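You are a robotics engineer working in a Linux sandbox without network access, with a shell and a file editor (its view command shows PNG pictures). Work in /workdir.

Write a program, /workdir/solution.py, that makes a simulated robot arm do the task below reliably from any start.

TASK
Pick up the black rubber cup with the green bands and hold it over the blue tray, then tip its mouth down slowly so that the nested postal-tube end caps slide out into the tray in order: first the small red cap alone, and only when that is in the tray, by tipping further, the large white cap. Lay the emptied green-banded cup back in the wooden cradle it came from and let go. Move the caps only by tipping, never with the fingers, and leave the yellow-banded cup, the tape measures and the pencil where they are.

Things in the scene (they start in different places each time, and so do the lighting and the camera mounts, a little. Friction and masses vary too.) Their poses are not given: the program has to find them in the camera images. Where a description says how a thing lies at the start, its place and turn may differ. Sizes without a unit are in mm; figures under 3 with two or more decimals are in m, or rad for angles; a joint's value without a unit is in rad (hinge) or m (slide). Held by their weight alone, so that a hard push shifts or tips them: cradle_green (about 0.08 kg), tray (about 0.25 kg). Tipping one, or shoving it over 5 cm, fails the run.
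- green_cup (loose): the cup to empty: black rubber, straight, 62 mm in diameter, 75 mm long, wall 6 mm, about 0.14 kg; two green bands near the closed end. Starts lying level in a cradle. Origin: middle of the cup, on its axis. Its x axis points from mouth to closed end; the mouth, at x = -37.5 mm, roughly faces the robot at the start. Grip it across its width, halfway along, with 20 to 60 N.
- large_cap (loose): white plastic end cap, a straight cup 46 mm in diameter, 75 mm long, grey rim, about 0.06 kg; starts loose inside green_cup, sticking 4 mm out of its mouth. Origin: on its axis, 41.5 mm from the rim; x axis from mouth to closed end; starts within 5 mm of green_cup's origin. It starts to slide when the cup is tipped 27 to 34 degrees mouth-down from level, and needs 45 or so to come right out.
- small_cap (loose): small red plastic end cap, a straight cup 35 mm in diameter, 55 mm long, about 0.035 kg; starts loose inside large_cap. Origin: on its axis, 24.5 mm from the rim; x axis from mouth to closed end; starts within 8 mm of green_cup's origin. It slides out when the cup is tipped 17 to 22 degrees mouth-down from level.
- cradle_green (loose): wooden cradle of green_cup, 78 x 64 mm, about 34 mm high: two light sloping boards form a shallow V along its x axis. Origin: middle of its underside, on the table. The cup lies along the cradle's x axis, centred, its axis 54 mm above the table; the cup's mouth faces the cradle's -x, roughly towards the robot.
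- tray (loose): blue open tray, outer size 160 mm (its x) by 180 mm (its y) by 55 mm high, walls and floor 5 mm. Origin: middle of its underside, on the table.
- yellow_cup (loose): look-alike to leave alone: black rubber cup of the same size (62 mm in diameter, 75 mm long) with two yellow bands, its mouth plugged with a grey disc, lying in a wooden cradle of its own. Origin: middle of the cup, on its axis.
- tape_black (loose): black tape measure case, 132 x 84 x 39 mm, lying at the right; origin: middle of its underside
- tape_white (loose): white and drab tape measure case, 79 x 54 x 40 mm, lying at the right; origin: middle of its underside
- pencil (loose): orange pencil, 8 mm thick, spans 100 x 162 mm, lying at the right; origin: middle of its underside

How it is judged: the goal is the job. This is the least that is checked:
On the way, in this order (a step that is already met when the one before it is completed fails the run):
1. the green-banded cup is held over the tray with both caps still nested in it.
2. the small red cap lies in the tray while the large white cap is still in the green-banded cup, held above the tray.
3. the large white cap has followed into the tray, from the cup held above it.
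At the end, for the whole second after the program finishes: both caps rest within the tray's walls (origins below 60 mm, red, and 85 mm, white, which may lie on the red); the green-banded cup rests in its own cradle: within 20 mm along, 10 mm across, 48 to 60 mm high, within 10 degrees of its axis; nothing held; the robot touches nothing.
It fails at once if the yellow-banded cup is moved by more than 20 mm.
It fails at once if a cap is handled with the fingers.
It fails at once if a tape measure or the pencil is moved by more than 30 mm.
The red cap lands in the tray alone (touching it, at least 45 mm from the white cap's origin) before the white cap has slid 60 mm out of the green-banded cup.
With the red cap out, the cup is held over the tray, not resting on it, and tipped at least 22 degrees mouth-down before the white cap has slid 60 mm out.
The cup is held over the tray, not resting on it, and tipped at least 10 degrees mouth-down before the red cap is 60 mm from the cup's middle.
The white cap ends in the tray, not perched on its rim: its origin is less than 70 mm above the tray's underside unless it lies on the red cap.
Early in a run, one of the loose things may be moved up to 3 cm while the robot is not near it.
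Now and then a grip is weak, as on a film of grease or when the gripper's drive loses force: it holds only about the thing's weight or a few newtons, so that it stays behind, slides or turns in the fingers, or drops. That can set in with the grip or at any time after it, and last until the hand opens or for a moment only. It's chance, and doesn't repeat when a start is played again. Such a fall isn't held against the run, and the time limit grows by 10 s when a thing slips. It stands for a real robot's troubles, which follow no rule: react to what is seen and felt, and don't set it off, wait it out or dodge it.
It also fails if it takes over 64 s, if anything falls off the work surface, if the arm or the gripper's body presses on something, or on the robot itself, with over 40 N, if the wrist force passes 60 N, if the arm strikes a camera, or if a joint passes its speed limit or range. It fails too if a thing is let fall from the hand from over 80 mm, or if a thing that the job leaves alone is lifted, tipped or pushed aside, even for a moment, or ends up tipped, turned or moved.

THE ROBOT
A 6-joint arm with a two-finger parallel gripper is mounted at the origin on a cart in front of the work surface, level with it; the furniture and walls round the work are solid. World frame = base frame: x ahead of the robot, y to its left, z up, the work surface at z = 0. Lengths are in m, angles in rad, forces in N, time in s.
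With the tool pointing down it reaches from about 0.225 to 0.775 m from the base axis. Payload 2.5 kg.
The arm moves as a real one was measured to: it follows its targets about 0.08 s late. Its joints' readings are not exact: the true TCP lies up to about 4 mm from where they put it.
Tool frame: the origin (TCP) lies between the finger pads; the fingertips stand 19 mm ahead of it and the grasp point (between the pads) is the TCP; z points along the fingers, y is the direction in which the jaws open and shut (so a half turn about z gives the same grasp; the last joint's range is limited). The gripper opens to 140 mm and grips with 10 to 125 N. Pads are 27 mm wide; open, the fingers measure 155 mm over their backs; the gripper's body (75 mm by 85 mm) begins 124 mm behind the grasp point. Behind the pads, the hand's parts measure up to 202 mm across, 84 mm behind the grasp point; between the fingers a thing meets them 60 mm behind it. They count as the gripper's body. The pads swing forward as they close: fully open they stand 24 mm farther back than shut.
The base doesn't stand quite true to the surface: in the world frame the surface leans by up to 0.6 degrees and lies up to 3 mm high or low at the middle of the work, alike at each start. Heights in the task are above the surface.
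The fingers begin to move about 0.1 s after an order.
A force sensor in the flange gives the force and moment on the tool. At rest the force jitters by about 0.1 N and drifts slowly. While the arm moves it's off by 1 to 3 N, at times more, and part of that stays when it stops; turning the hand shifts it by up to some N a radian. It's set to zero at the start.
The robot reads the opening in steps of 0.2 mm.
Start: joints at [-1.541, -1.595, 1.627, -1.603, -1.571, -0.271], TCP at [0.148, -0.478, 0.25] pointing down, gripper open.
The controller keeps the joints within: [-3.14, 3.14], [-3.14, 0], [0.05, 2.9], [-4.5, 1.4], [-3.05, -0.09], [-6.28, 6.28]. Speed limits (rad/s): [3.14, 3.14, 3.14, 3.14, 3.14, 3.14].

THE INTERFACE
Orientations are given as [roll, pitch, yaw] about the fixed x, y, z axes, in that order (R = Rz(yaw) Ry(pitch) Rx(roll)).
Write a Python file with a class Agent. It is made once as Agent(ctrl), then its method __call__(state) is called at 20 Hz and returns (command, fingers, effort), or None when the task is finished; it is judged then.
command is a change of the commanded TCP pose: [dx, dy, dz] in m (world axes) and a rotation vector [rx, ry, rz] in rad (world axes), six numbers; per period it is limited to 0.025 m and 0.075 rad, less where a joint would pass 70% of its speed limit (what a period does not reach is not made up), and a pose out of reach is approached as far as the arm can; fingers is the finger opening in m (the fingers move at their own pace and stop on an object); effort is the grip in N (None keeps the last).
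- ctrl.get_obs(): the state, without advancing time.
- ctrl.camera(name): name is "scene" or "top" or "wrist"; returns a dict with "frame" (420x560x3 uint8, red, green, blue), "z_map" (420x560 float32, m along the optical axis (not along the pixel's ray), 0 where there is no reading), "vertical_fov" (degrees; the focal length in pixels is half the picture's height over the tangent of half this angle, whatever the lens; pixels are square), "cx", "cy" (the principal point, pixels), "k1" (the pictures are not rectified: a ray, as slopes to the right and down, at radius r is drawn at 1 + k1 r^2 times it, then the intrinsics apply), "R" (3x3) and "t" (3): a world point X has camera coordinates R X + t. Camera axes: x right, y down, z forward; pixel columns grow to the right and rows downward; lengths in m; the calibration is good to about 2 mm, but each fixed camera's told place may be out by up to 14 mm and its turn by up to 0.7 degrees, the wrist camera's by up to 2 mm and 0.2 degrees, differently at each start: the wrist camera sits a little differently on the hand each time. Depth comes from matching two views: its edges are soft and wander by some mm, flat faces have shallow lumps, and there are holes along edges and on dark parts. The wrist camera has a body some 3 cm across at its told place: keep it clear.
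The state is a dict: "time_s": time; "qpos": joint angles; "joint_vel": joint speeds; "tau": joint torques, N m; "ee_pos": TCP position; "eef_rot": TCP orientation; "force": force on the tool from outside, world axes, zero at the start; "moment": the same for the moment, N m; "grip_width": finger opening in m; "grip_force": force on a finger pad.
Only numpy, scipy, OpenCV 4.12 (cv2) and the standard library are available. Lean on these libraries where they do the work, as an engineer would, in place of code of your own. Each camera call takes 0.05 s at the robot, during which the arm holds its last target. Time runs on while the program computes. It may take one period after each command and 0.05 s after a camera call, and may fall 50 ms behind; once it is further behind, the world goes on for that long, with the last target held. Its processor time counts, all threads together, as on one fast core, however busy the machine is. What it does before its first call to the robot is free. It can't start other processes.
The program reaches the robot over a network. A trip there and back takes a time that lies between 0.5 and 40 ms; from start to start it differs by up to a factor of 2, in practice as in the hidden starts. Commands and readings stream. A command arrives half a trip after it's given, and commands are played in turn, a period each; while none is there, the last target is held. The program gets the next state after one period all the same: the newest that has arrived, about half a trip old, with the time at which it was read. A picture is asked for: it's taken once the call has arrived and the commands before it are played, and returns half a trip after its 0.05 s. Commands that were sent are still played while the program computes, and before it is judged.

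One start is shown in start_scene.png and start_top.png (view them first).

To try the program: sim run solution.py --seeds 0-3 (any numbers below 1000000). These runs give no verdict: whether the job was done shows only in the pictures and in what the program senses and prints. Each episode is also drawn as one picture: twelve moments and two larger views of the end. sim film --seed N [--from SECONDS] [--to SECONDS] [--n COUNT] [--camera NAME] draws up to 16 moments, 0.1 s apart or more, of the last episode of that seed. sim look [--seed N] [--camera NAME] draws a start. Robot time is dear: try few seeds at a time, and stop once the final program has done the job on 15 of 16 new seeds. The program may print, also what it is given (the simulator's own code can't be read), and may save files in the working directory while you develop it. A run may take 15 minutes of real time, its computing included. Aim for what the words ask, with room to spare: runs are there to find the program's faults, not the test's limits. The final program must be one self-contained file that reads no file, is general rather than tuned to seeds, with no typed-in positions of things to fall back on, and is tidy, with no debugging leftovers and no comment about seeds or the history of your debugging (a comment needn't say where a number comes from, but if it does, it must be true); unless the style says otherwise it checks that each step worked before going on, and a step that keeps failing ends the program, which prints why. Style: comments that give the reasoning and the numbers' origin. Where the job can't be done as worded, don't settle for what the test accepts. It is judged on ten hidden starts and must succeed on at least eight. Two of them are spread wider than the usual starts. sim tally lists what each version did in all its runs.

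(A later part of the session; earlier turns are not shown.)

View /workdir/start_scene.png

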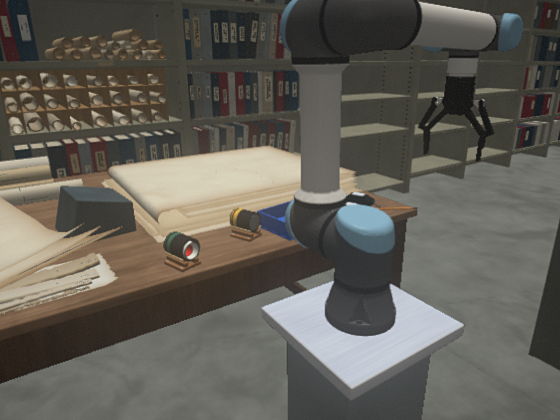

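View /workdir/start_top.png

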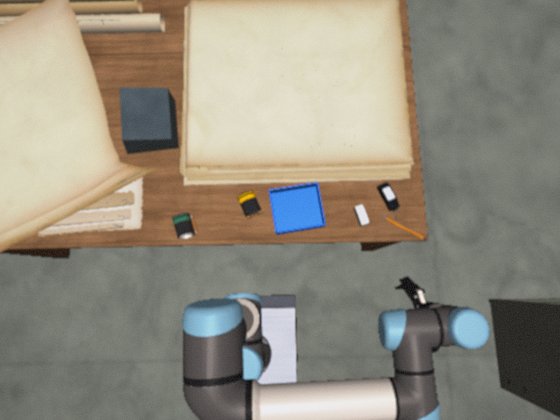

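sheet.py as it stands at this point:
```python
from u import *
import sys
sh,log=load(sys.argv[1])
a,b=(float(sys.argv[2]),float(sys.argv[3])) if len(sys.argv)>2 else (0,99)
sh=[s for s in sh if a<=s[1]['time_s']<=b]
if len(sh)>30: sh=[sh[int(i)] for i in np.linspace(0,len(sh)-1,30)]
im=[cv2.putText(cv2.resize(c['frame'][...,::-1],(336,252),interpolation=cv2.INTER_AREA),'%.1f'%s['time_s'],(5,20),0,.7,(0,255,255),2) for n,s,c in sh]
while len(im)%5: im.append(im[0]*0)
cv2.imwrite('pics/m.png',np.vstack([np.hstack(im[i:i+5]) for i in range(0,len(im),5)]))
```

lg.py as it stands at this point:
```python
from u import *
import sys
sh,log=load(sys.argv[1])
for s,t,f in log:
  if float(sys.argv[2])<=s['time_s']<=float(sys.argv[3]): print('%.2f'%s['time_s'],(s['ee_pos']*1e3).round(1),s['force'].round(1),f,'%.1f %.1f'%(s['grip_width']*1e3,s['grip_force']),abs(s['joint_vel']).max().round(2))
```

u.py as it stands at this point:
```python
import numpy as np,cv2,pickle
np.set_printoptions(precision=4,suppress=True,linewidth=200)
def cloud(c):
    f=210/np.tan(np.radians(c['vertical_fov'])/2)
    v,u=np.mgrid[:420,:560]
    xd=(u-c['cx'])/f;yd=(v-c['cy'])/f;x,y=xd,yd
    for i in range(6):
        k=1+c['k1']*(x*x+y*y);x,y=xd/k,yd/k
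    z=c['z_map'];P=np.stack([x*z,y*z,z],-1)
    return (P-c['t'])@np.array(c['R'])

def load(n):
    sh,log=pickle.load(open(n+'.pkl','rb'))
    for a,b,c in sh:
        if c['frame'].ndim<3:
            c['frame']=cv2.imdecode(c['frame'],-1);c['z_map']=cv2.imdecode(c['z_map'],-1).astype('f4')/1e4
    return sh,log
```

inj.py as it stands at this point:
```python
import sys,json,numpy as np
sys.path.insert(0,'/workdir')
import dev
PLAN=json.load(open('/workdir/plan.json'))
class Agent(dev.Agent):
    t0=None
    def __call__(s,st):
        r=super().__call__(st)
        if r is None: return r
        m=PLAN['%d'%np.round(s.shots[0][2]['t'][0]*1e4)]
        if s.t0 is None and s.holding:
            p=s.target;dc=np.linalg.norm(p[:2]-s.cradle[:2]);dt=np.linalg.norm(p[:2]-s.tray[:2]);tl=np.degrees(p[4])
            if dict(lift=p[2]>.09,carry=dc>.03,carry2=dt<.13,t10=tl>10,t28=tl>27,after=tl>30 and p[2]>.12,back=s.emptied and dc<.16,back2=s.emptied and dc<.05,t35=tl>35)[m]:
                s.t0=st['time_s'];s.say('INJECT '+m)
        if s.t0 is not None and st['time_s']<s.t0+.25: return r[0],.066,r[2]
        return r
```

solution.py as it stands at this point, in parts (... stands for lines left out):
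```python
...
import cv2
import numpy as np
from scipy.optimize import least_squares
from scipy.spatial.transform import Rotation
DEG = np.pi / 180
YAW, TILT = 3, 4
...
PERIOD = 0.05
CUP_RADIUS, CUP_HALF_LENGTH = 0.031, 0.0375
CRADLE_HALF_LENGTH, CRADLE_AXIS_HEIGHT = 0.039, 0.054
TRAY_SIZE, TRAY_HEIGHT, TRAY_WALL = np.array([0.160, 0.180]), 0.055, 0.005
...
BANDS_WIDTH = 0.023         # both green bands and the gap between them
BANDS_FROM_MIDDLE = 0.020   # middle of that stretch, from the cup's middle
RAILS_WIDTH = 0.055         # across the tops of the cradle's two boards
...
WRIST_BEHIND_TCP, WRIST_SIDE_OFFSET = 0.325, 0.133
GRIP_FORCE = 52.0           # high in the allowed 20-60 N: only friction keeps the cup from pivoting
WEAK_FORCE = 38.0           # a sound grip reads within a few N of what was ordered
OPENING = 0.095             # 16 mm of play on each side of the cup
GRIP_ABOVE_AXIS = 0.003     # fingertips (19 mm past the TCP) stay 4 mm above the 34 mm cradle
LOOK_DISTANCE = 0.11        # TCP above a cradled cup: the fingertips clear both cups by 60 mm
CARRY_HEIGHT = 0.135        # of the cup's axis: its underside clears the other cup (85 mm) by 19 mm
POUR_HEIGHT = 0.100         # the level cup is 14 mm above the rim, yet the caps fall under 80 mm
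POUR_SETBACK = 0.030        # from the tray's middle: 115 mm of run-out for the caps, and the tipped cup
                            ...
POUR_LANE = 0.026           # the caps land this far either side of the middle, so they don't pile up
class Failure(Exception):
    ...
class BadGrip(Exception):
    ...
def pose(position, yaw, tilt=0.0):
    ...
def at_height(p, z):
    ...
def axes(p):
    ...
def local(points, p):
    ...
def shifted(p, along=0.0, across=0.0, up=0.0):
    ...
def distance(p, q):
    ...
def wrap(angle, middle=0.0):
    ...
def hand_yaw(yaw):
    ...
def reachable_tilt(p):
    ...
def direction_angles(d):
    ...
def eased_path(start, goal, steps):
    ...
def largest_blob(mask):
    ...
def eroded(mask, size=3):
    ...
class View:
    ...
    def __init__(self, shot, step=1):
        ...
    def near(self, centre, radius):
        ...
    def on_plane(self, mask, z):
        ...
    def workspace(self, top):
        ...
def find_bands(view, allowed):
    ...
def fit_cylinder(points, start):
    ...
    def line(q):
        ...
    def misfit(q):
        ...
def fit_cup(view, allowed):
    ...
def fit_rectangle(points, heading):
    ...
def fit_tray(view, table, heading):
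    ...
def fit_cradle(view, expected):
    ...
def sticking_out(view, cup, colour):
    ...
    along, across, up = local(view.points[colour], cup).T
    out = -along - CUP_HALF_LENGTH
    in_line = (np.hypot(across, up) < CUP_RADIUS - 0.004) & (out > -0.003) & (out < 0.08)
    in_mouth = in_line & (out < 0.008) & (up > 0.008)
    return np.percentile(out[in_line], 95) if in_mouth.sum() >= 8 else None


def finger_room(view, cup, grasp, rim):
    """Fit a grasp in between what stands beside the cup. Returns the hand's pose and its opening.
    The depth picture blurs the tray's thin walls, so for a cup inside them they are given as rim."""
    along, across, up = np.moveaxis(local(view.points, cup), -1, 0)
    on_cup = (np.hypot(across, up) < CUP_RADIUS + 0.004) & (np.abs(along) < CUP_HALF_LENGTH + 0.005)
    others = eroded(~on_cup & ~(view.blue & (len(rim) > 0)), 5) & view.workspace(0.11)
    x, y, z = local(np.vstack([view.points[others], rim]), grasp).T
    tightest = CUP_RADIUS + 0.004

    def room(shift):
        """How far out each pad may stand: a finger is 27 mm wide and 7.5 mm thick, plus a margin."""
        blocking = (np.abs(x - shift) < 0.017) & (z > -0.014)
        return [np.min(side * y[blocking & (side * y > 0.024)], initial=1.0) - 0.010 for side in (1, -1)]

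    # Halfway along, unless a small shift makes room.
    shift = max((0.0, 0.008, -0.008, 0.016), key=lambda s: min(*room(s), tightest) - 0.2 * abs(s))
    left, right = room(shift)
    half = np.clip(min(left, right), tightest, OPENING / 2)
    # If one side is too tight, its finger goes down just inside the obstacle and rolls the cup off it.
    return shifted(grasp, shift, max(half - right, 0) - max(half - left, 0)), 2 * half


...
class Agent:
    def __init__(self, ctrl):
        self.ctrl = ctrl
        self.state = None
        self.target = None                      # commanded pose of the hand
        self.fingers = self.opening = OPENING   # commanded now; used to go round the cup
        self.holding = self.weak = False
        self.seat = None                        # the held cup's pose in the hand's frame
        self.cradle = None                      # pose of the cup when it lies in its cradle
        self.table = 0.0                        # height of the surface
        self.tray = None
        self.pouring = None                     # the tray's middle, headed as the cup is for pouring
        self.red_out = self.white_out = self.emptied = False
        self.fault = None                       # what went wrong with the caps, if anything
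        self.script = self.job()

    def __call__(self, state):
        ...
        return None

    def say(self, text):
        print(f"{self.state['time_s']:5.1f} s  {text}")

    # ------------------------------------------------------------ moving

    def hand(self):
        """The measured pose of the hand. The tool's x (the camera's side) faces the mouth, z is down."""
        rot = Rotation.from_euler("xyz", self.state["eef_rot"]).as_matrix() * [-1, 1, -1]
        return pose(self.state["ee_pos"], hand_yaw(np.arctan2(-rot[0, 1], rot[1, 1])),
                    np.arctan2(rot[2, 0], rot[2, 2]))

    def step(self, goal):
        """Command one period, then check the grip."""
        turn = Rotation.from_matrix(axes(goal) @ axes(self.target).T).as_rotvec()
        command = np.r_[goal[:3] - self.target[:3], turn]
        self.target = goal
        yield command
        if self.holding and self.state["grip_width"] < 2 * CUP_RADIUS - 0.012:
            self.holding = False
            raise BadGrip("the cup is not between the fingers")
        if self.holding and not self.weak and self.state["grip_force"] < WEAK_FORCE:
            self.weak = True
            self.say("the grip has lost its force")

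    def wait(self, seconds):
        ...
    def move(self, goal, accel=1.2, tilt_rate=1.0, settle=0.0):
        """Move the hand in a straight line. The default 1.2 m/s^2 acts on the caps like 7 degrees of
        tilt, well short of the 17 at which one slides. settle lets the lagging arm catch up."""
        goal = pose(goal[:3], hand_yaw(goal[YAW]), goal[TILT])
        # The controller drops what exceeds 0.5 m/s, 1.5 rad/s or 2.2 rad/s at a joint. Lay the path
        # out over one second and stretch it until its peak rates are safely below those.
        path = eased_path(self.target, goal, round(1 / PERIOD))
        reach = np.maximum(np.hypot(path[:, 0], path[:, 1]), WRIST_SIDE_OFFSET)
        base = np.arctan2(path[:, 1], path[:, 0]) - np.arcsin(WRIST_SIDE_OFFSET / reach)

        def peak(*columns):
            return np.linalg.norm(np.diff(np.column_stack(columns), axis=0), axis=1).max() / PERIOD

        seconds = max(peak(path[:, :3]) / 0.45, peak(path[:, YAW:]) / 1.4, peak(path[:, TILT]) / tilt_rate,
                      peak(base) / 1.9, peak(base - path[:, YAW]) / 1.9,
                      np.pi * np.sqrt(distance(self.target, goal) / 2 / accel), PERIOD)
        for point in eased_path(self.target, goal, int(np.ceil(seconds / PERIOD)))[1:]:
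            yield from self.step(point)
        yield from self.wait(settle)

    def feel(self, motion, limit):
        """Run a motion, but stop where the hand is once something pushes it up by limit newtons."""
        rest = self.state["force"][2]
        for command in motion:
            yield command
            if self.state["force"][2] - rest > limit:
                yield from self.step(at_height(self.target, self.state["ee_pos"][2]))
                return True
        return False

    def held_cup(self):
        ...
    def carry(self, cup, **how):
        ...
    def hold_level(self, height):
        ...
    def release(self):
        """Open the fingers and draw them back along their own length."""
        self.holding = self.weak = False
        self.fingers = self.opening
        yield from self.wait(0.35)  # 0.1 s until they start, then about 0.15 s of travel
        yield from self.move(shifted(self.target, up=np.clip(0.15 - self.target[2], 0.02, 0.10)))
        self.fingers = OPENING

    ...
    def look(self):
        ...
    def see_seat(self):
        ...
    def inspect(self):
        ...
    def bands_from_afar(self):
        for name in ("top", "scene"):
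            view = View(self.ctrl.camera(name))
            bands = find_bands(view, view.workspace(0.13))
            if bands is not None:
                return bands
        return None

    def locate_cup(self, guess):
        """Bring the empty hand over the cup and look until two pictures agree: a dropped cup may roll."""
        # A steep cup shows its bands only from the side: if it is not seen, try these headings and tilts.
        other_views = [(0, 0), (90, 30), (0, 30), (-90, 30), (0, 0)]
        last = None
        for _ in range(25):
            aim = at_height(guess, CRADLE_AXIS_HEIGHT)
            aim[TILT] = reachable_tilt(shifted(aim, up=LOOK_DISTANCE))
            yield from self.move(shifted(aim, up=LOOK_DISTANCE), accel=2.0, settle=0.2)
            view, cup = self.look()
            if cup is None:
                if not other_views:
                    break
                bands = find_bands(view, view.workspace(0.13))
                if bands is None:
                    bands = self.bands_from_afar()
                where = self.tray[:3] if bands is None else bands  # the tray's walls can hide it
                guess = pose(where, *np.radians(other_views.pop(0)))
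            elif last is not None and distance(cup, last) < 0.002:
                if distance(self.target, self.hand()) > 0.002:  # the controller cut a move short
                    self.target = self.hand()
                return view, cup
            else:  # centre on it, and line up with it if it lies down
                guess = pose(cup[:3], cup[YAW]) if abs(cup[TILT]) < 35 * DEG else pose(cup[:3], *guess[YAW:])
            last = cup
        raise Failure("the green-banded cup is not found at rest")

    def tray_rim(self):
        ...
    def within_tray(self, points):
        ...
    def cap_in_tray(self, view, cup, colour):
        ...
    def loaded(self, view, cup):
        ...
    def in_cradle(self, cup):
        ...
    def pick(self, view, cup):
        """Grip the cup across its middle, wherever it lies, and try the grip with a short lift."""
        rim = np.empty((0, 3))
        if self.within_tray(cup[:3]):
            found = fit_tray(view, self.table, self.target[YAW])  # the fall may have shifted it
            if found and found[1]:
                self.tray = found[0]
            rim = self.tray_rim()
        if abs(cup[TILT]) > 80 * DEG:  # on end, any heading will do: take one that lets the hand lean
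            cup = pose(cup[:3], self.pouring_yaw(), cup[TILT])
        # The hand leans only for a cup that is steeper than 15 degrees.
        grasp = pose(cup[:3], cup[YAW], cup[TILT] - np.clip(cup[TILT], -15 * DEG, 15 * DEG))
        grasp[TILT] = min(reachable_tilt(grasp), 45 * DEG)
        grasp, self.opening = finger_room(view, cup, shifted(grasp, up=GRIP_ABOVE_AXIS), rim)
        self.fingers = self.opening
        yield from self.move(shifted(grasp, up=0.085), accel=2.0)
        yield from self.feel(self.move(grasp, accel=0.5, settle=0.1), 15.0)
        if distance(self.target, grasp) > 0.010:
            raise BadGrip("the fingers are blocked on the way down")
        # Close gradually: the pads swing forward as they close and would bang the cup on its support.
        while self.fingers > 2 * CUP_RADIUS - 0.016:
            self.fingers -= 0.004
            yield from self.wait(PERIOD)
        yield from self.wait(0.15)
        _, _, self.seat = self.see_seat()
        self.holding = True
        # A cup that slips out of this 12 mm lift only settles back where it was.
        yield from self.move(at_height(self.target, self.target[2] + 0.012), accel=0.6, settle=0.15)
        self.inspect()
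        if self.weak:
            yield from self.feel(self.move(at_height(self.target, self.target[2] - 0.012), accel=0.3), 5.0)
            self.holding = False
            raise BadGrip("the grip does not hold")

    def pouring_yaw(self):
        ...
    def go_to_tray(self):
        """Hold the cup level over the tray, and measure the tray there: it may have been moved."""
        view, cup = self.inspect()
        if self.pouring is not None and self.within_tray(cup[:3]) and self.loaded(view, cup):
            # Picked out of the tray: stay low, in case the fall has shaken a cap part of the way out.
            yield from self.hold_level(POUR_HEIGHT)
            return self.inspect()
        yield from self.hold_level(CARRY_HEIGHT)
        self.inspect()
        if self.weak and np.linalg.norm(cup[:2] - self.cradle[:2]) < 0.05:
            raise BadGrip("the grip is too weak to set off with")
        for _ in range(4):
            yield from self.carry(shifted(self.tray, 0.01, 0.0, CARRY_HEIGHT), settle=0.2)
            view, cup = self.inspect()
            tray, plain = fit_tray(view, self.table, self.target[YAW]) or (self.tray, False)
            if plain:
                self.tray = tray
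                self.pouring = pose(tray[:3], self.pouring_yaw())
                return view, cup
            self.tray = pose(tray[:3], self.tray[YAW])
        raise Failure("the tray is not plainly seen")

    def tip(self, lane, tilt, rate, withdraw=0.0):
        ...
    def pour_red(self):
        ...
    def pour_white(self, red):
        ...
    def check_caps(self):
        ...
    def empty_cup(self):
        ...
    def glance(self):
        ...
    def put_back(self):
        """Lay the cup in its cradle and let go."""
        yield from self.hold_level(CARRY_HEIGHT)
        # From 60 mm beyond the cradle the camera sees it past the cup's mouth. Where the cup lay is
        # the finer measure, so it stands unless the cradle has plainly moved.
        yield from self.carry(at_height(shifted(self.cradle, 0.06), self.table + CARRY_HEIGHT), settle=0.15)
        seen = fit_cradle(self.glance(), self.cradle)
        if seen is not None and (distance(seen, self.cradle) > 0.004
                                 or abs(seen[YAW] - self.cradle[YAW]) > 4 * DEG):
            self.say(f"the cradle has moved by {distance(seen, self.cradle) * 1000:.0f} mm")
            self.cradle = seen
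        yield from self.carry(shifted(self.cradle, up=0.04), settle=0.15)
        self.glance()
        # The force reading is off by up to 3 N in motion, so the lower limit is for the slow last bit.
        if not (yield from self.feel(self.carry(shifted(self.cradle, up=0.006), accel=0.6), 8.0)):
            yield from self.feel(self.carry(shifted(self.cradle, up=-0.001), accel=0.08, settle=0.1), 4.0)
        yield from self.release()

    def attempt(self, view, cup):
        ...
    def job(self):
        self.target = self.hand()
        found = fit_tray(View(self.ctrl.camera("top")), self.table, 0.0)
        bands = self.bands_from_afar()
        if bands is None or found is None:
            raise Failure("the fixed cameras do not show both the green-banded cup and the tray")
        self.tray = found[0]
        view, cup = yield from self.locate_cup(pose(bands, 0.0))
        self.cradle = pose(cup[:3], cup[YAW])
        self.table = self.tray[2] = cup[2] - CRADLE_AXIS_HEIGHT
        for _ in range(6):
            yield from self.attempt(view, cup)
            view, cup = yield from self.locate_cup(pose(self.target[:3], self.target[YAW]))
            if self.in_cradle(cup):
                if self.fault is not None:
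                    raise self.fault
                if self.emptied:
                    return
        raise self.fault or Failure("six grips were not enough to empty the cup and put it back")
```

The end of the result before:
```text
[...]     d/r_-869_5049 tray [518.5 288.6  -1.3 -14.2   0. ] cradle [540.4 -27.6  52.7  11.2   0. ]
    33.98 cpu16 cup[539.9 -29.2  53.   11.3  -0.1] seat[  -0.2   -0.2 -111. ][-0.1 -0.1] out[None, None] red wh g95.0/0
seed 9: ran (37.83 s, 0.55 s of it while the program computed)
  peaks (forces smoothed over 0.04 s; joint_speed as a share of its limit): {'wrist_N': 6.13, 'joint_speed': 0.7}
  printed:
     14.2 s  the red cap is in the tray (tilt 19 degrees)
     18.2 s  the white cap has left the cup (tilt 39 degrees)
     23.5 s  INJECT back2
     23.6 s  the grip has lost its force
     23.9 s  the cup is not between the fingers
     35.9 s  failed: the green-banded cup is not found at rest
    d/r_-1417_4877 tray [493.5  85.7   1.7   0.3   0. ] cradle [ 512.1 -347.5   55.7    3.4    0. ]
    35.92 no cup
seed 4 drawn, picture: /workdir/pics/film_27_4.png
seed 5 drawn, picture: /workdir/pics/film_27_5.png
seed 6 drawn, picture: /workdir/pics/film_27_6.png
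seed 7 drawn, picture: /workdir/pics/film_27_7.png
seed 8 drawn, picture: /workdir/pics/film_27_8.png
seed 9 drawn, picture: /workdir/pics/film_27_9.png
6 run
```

```bash
cd /workdir; python3 sheet.py d/r_-1417_4877 22 40; mv pics/m.png pics/a.png; python3 sheet.py d/r_-1034_4947 32 42; python3 lg.py d/r_-1034_4947 10.2 11.0;python3 lg.py d/r_-1450_4700 7.4 11.3 | awk 'NR%4==0'; python3 -c "
from u import *
sh,log=load('d/r_-1034_4947')
for s,t,f in log:
  if np.linalg.norm(s['force'])>14: print(s['time_s'],s['force'],s['ee_pos'],f)"; tail -n 14 d/r_-1417_4877.txt
```

View /workdir/pics/a.png

View /workdir/pics/m.png

View /workdir/pics/film_27_9.png

```text
10.23 [443.1 -15.9  53.9] [ 5.1 -3.8  0.1] 0.054999999999999966 67.2 0.0 0.0
10.28 [443.1 -15.8  53.9] [ 5.  -3.9  0.2] 0.05099999999999996 63.2 0.0 0.0
10.33 [443.3 -15.9  54.2] [ 2.7 -2.7  6.8] 0.04699999999999996 60.3 34.2 0.01
10.38 [443.4 -15.9  54.4] [ 3.4 -2.9  8.1] 0.042999999999999955 59.6 51.2 0.0
10.43 [443.4 -15.9  54.4] [ 3.5 -3.   7.9] 0.042999999999999955 59.6 51.2 0.0
10.48 [443.4 -15.9  54.4] [ 5.7 -4.2  1.9] 0.042999999999999955 59.6 52.3 0.01
10.53 [443.4 -15.9  54.3] [ 4.5 -2.9  5.5] 0.042999999999999955 59.6 52.7 0.0
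10.58 [443.3 -15.9  54.2] [ 5.8 -4.1  0.5] 0.042999999999999955 60.5 28.0 0.01
10.68 [443.3 -15.9  54.2] [ 5.3 -3.8 -0.8] 0.042999999999999955 60.7 22.6 0.02
10.73 [443.  -15.8  54.4] [ 5.1 -4.  -2.2] 0.042999999999999955 60.7 22.4 0.06
10.78 [442.9 -15.8  55.6] [ 5.2 -4.1 -2.1] 0.042999999999999955 60.7 21.8 0.11
10.83 [442.9 -15.8  57.6] [ 4.3 -3.4 -2.4] 0.042999999999999955 59.3 54.3 0.14
10.88 [442.9 -15.8  60. ] [ 4.1 -4.6 -2. ] 0.042999999999999955 59.3 54.2 0.15
10.93 [443.  -15.8  62.5] [ 4.1 -4.  -1.9] 0.042999999999999955 59.3 54.2 0.13
10.98 [443.  -15.8  64.4] [ 4.5 -3.6 -1.4] 0.042999999999999955 59.3 54.2 0.09
7.58 [506.  -32.  135.7] [ 1.7 -9.2 -2.2] 0.042999999999999955 60.0 39.7 0.97
7.78 [501.   39.1 135.7] [ 2.5 -7.1 -1.8] 0.042999999999999955 59.1 57.7 1.24
7.97 [495.7 112.7 135.7] [ 1.5 -7.2 -2.3] 0.042999999999999955 59.1 57.7 1.09
8.18 [491.7 165.3 135.7] [ 2.5 -6.3 -1.7] 0.042999999999999955 59.1 57.8 0.57
8.38 [490.5 181.5 135.7] [ 1.4 -7.1 -2.2] 0.042999999999999955 59.1 57.8 0.03
8.62 [490.5 181.6 135.6] [ 1.5 -7.5 -1.9] 0.042999999999999955 59.1 57.8 0.09
8.82 [490.  182.6 134.4] [ 1.8 -7.3 -2. ] 0.042999999999999955 59.1 57.8 0.52
9.03 [488.9 184.9 131.5] [ 2.9 -6.2 -1.3] 0.042999999999999955 59.1 57.8 0.9
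9.22 [487.1 188.3 127.2] [ 3.1 -7.2 -1.3] 0.042999999999999955 59.1 57.8 1.18
9.43 [485.  192.4 122. ] [ 3.5 -4.9 -2.1] 0.042999999999999955 59.1 57.8 1.32
9.62 [482.8 196.6 116.6] [ 2.1 -3.6 -2. ] 0.042999999999999955 59.1 57.8 1.29
9.82 [480.8 200.5 111.6] [ 1.8 -2.4 -1.4] 0.042999999999999955 59.1 57.8 1.11
10.03 [479.2 203.7 107.6] [ 1.5 -1.2 -2.1] 0.042999999999999955 59.1 57.8 0.8
10.22 [478.3 205.6 105.2] [ 0.7 -1.3 -1.4] 0.042999999999999955 59.1 57.8 0.38
10.43 [478.  206.1 104.5] [ 0.4 -1.  -1.9] 0.042999999999999955 59.1 57.8 0.02
10.68 [478.  206.2 104.5] [ 0.3 -0.9 -1.5] 0.042999999999999955 59.1 57.8 0.1
10.88 [477.9 206.  104.4] [ 0.5 -0.9 -1.6] 0.042999999999999955 59.1 57.8 0.22
11.07 [478.  205.6 104.3] [ 0.3 -0.6 -1.4] 0.042999999999999955 59.1 57.8 0.29
11.28 [478.  205.1 104.2] [ 0.6 -0.8 -0.8] 0.042999999999999955 59.1 57.8 0.29
11.5917 [-4.5883  0.0049 35.4357] [ 0.4432 -0.0159  0.0564] 0.042999999999999955
11.6417 [-3.1012 -1.1856 31.8893] [ 0.444  -0.0161  0.0564] 0.095
the white cap has left the cup (tilt 39 degrees)
19.21 cpu17 cup[519.1 124.4 140.   90.3  38.8] seat[ 0.5  0.5 -3.7][-0.  -0.4] out[None, None] red[466.9  20.9  57.6] wh[516.9  27.5  76.9] g59.3/53
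21.37 cpu14 cup[523.4  86.1 136.5  -0.1   0. ] seat[ 0.7  0.6 -3.7][-0.4 -0.2] out[None, None] red[466.3  19.8  59.2] wh[510.2  31.9  78.3] g59.3/53
23.32 cpu18 cup[ 571.8 -343.5  136.4    3.5   -0.1] seat[ 0.8  0.7 -3.7][ 0.1 -0.3] out[None, None] red wh g59.3/53
INJECT back2
the grip has lost its force
the cup is not between the fingers
25.19 no cup
27.12 no cup
29.38 no cup
31.55 no cup
33.72 no cup
35.92 no cup
failed: the green-banded cup is not found at rest
```

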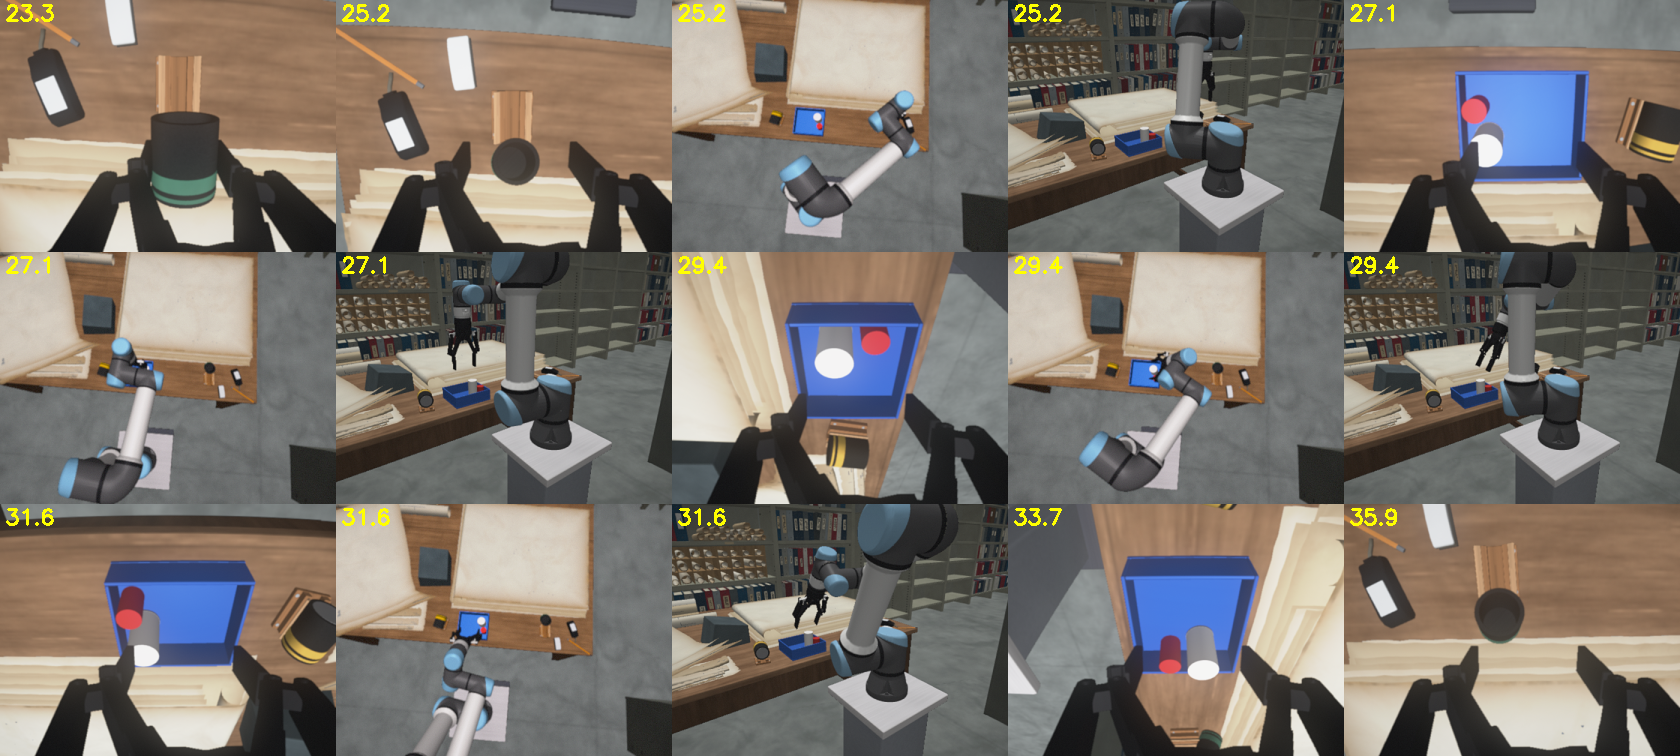

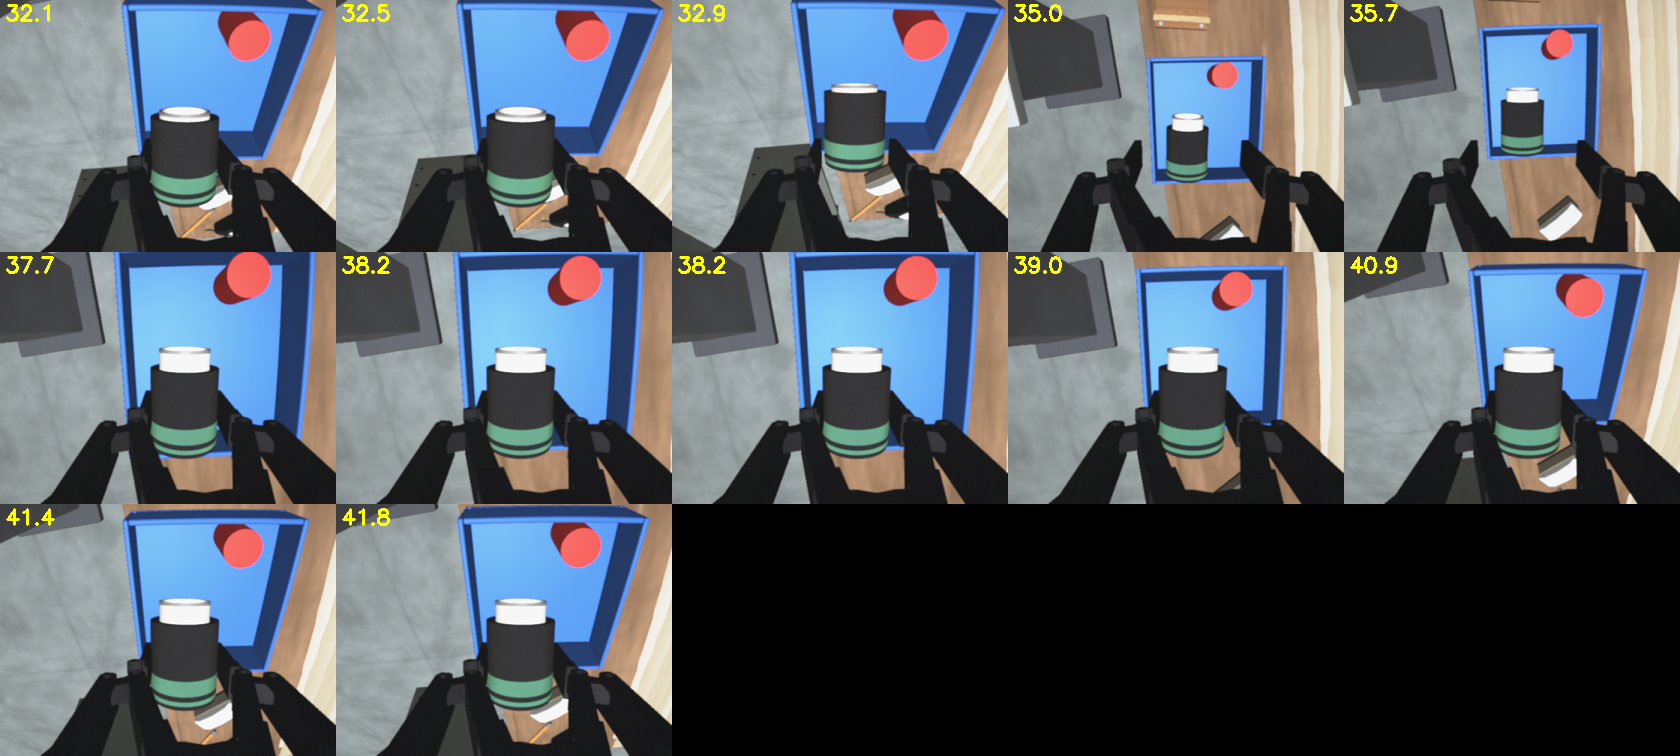

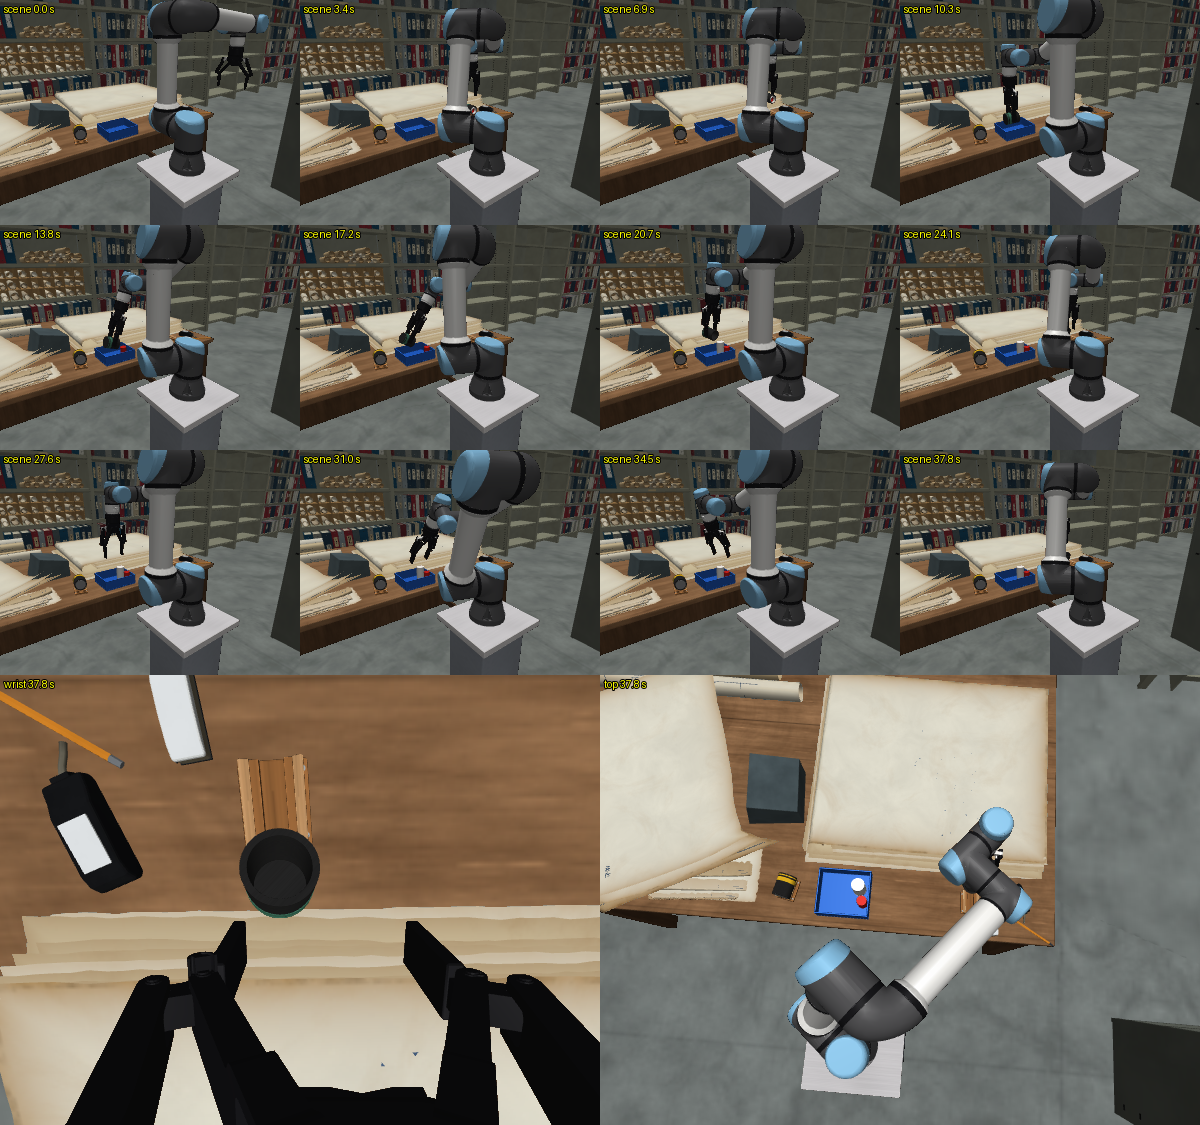

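```bash
cd /workdir; cp edh.py ed.py; cat >> ed.py <<'E'
blk("        other_views = [","        last = None\n","        side_views = [(90, 30), (0, 30), (-90, 30), (0, 0)]\n")
blk("                if not other_views:","            else:  # centre on it",'''                bands = find_bands(view, view.workspace(0.13))
                if bands is None:
                    bands = self.bands_from_afar()
                if bands is not None and np.linalg.norm(bands[:2] - guess[:2]) > 0.06:
                    guess = pose(bands, 0.0)
                elif side_views:
                    guess = pose(guess[:3], *np.radians(side_views.pop(0)))
                else:
                    break
            elif last is not None and distance(cup, last) < 0.002:
                return view, cup
''')
blk("    def hand(self)","        yield command\n        if self.holding",'''    def hand_axes(self):
        """The hand's measured axes. The tool's x (the camera's side) faces the mouth and its z is down."""
        return Rotation.from_euler("xyz", self.state["eef_rot"]).as_matrix() * [-1, 1, -1]

    def hand(self):
        """The hand's measured pose."""
        rot = self.hand_axes()
        return pose(self.state["ee_pos"], hand_yaw(np.arctan2(-rot[0, 1], rot[1, 1])),
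                    np.arctan2(rot[2, 0], rot[2, 2]))

    def sync(self):
        """Commands are increments: count them from where the resting hand really is."""
        self.target, self.target_axes = self.hand(), self.hand_axes()

    def step(self, goal):
        """Command one period, then check the grip."""
        turn = Rotation.from_matrix(axes(goal) @ self.target_axes.T).as_rotvec()
        command = np.r_[goal[:3] - self.target[:3], turn]
        self.target, self.target_axes = goal, axes(goal)
''')
rep("self.target = None                      # commanded","self.target = self.target_axes = None   # commanded")
rep('''        yield from self.wait(settle)
''','''        yield from self.wait(settle)
        astray = distance(goal, self.hand()) > 0.003 or np.abs(self.hand_axes() - axes(goal)).max() > 1 * DEG
        if settle >= 0.15 and astray:  # at rest, but the controller has cut the move short
            self.sync()
''')
blk("        if abs(cup[TILT]) > 80","        self.fingers = self.opening\n        yield from self.move(shifted(grasp",'''        # A cup on end can be gripped from any side; those square to the tray's walls are tried.
        headings = [cup[YAW]] if abs(cup[TILT]) < 80 * DEG else self.tray[YAW] + np.radians([0, 90, -90])
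        grasp, self.opening = max((plan_grasp(view, cup, yaw, rim) for yaw in headings), key=lambda g: g[1])
''')
blk("def finger_room","    along, across, up = np.moveaxis",'''def plan_grasp(view, cup, yaw, rim):
    """The hand's pose and opening that fit in between the cup and what stands beside it.
    The depth picture blurs the tray's thin walls, so for a cup inside them they are given as rim."""
    # The hand leans only for a cup that is steeper than 15 degrees.
    grasp = pose(cup[:3], yaw, cup[TILT] - np.clip(cup[TILT], -15 * DEG, 15 * DEG))
    grasp[TILT] = min(reachable_tilt(grasp), 45 * DEG)
    grasp = shifted(grasp, up=GRIP_ABOVE_AXIS)
''')
rep("_, _, self.seat = self.see_seat()","_, resting, self.seat = self.see_seat()")
blk("        self.inspect()\n        if self.weak:\n","            self.holding = False\n            raise BadGrip(\"the grip does",'''        _, lifted = self.inspect()
        if self.weak:
            back_down = at_height(self.target, self.target[2] - np.clip(lifted[2] - resting[2], 0, 0.012))
            yield from self.feel(self.move(back_down, accel=0.15), 5.0)
''')
blk("        # The force reading is off","            yield from self.feel(self.carry(shifted(self.cradle, up=-0.001)",'''        # Quickly to 8 mm short of touching (a cup the hand could not quite level touches earlier), then
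        # slowly until it is felt. The force reading is off by up to 3 N in motion, hence the limits.
        short = 0.008 + CUP_HALF_LENGTH * abs(np.sin(self.held_cup()[TILT]))
        if not (yield from self.feel(self.carry(shifted(self.cradle, up=short), accel=0.6), 8.0)):
''')
rep("for _ in range(6):","for _ in range(8):");rep("six grips","eight grips")
open('solution.py','w').write(s)
E
python3 ed.py; rm d/r_*; echo '{"-1077":"carry2","-1034":"t35","-1450":"t10","-1412":"back","-869":"carry","-1417":"back2"}' > plan.json; sim run inj.py --seeds 7-9
```

```text
seed 7: stopped at 0.11 s: the program stopped with an error, or used up its computing time (0.11 s)
  peaks (forces smoothed over 0.04 s; joint_speed as a share of its limit): {'wrist_N': 0.01, 'joint_speed': 0.0}
  printed:
    Traceback (most recent call last):
      File "/workdir/inj.py", line 8, in __call__
        r=super().__call__(st)
      File "/workdir/dev.py", line 26, in __call__
        r=super().__call__(st);s.log.append((st,s.target,s.fingers))
      File "/workdir/solution.py", line 333, in __call__
        return next(self.script), self.fingers, GRIP_FORCE
               ~~~~^^^^^^^^^^^^^
      File "/workdir/solution.py", line 713, in job
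        view, cup = yield from self.locate_cup(pose(bands, 0.0))
                    ^^^^^^^^^^^^^^^^^^^^^^^^^^^^^^^^^^^^^^^^^^^^
      File "/workdir/solution.py", line 478, in locate_cup
        yield from self.move(shifted(aim, up=LOOK_DISTANCE), accel=2.0, settle=0.2)
      File "/workdir/solution.py", line 393, in move
        yield from self.step(point)
      File "/workdir/solution.py", line 361, in step
        turn = Rotation.from_matrix(axes(goal) @ self.target_axes.T).as_rotvec()
                                                 ^^^^^^^^^^^^^^^^^^
    AttributeError: 'NoneType' object has no attribute 'T'
seed 8: stopped at 0.11 s: the program stopped with an error, or used up its computing time (0.11 s)
  peaks (forces smoothed over 0.04 s; joint_speed as a share of its limit): {'wrist_N': 0.01, 'joint_speed': 0.0}
  printed:
    Traceback (most recent call last):
      File "/workdir/inj.py", line 8, in __call__
        r=super().__call__(st)
      File "/workdir/dev.py", line 26, in __call__
        r=super().__call__(st);s.log.append((st,s.target,s.fingers))
      File "/workdir/solution.py", line 333, in __call__
        return next(self.script), self.fingers, GRIP_FORCE
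               ~~~~^^^^^^^^^^^^^
      File "/workdir/solution.py", line 713, in job
        view, cup = yield from self.locate_cup(pose(bands, 0.0))
                    ^^^^^^^^^^^^^^^^^^^^^^^^^^^^^^^^^^^^^^^^^^^^
      File "/workdir/solution.py", line 478, in locate_cup
        yield from self.move(shifted(aim, up=LOOK_DISTANCE), accel=2.0, settle=0.2)
      File "/workdir/solution.py", line 393, in move
        yield from self.step(point)
      File "/workdir/solution.py", line 361, in step
        turn = Rotation.from_matrix(axes(goal) @ self.target_axes.T).as_rotvec()
                                                 ^^^^^^^^^^^^^^^^^^
    AttributeError: 'NoneType' object has no attribute 'T'
seed 9: stopped at 0.11 s: the program stopped with an error, or used up its computing time (0.11 s)
  peaks (forces smoothed over 0.04 s; joint_speed as a share of its limit): {'wrist_N': 0.01, 'joint_speed': 0.0}
  printed:
    Traceback (most recent call last):
      File "/workdir/inj.py", line 8, in __call__
        r=super().__call__(st)
      File "/workdir/dev.py", line 26, in __call__
        r=super().__call__(st);s.log.append((st,s.target,s.fingers))
      File "/workdir/solution.py", line 333, in __call__
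        return next(self.script), self.fingers, GRIP_FORCE
               ~~~~^^^^^^^^^^^^^
      File "/workdir/solution.py", line 713, in job
        view, cup = yield from self.locate_cup(pose(bands, 0.0))
                    ^^^^^^^^^^^^^^^^^^^^^^^^^^^^^^^^^^^^^^^^^^^^
      File "/workdir/solution.py", line 478, in locate_cup
        yield from self.move(shifted(aim, up=LOOK_DISTANCE), accel=2.0, settle=0.2)
      File "/workdir/solution.py", line 393, in move
        yield from self.step(point)
      File "/workdir/solution.py", line 361, in step
        turn = Rotation.from_matrix(axes(goal) @ self.target_axes.T).as_rotvec()
                                                 ^^^^^^^^^^^^^^^^^^
    AttributeError: 'NoneType' object has no attribute 'T'
3 run
```

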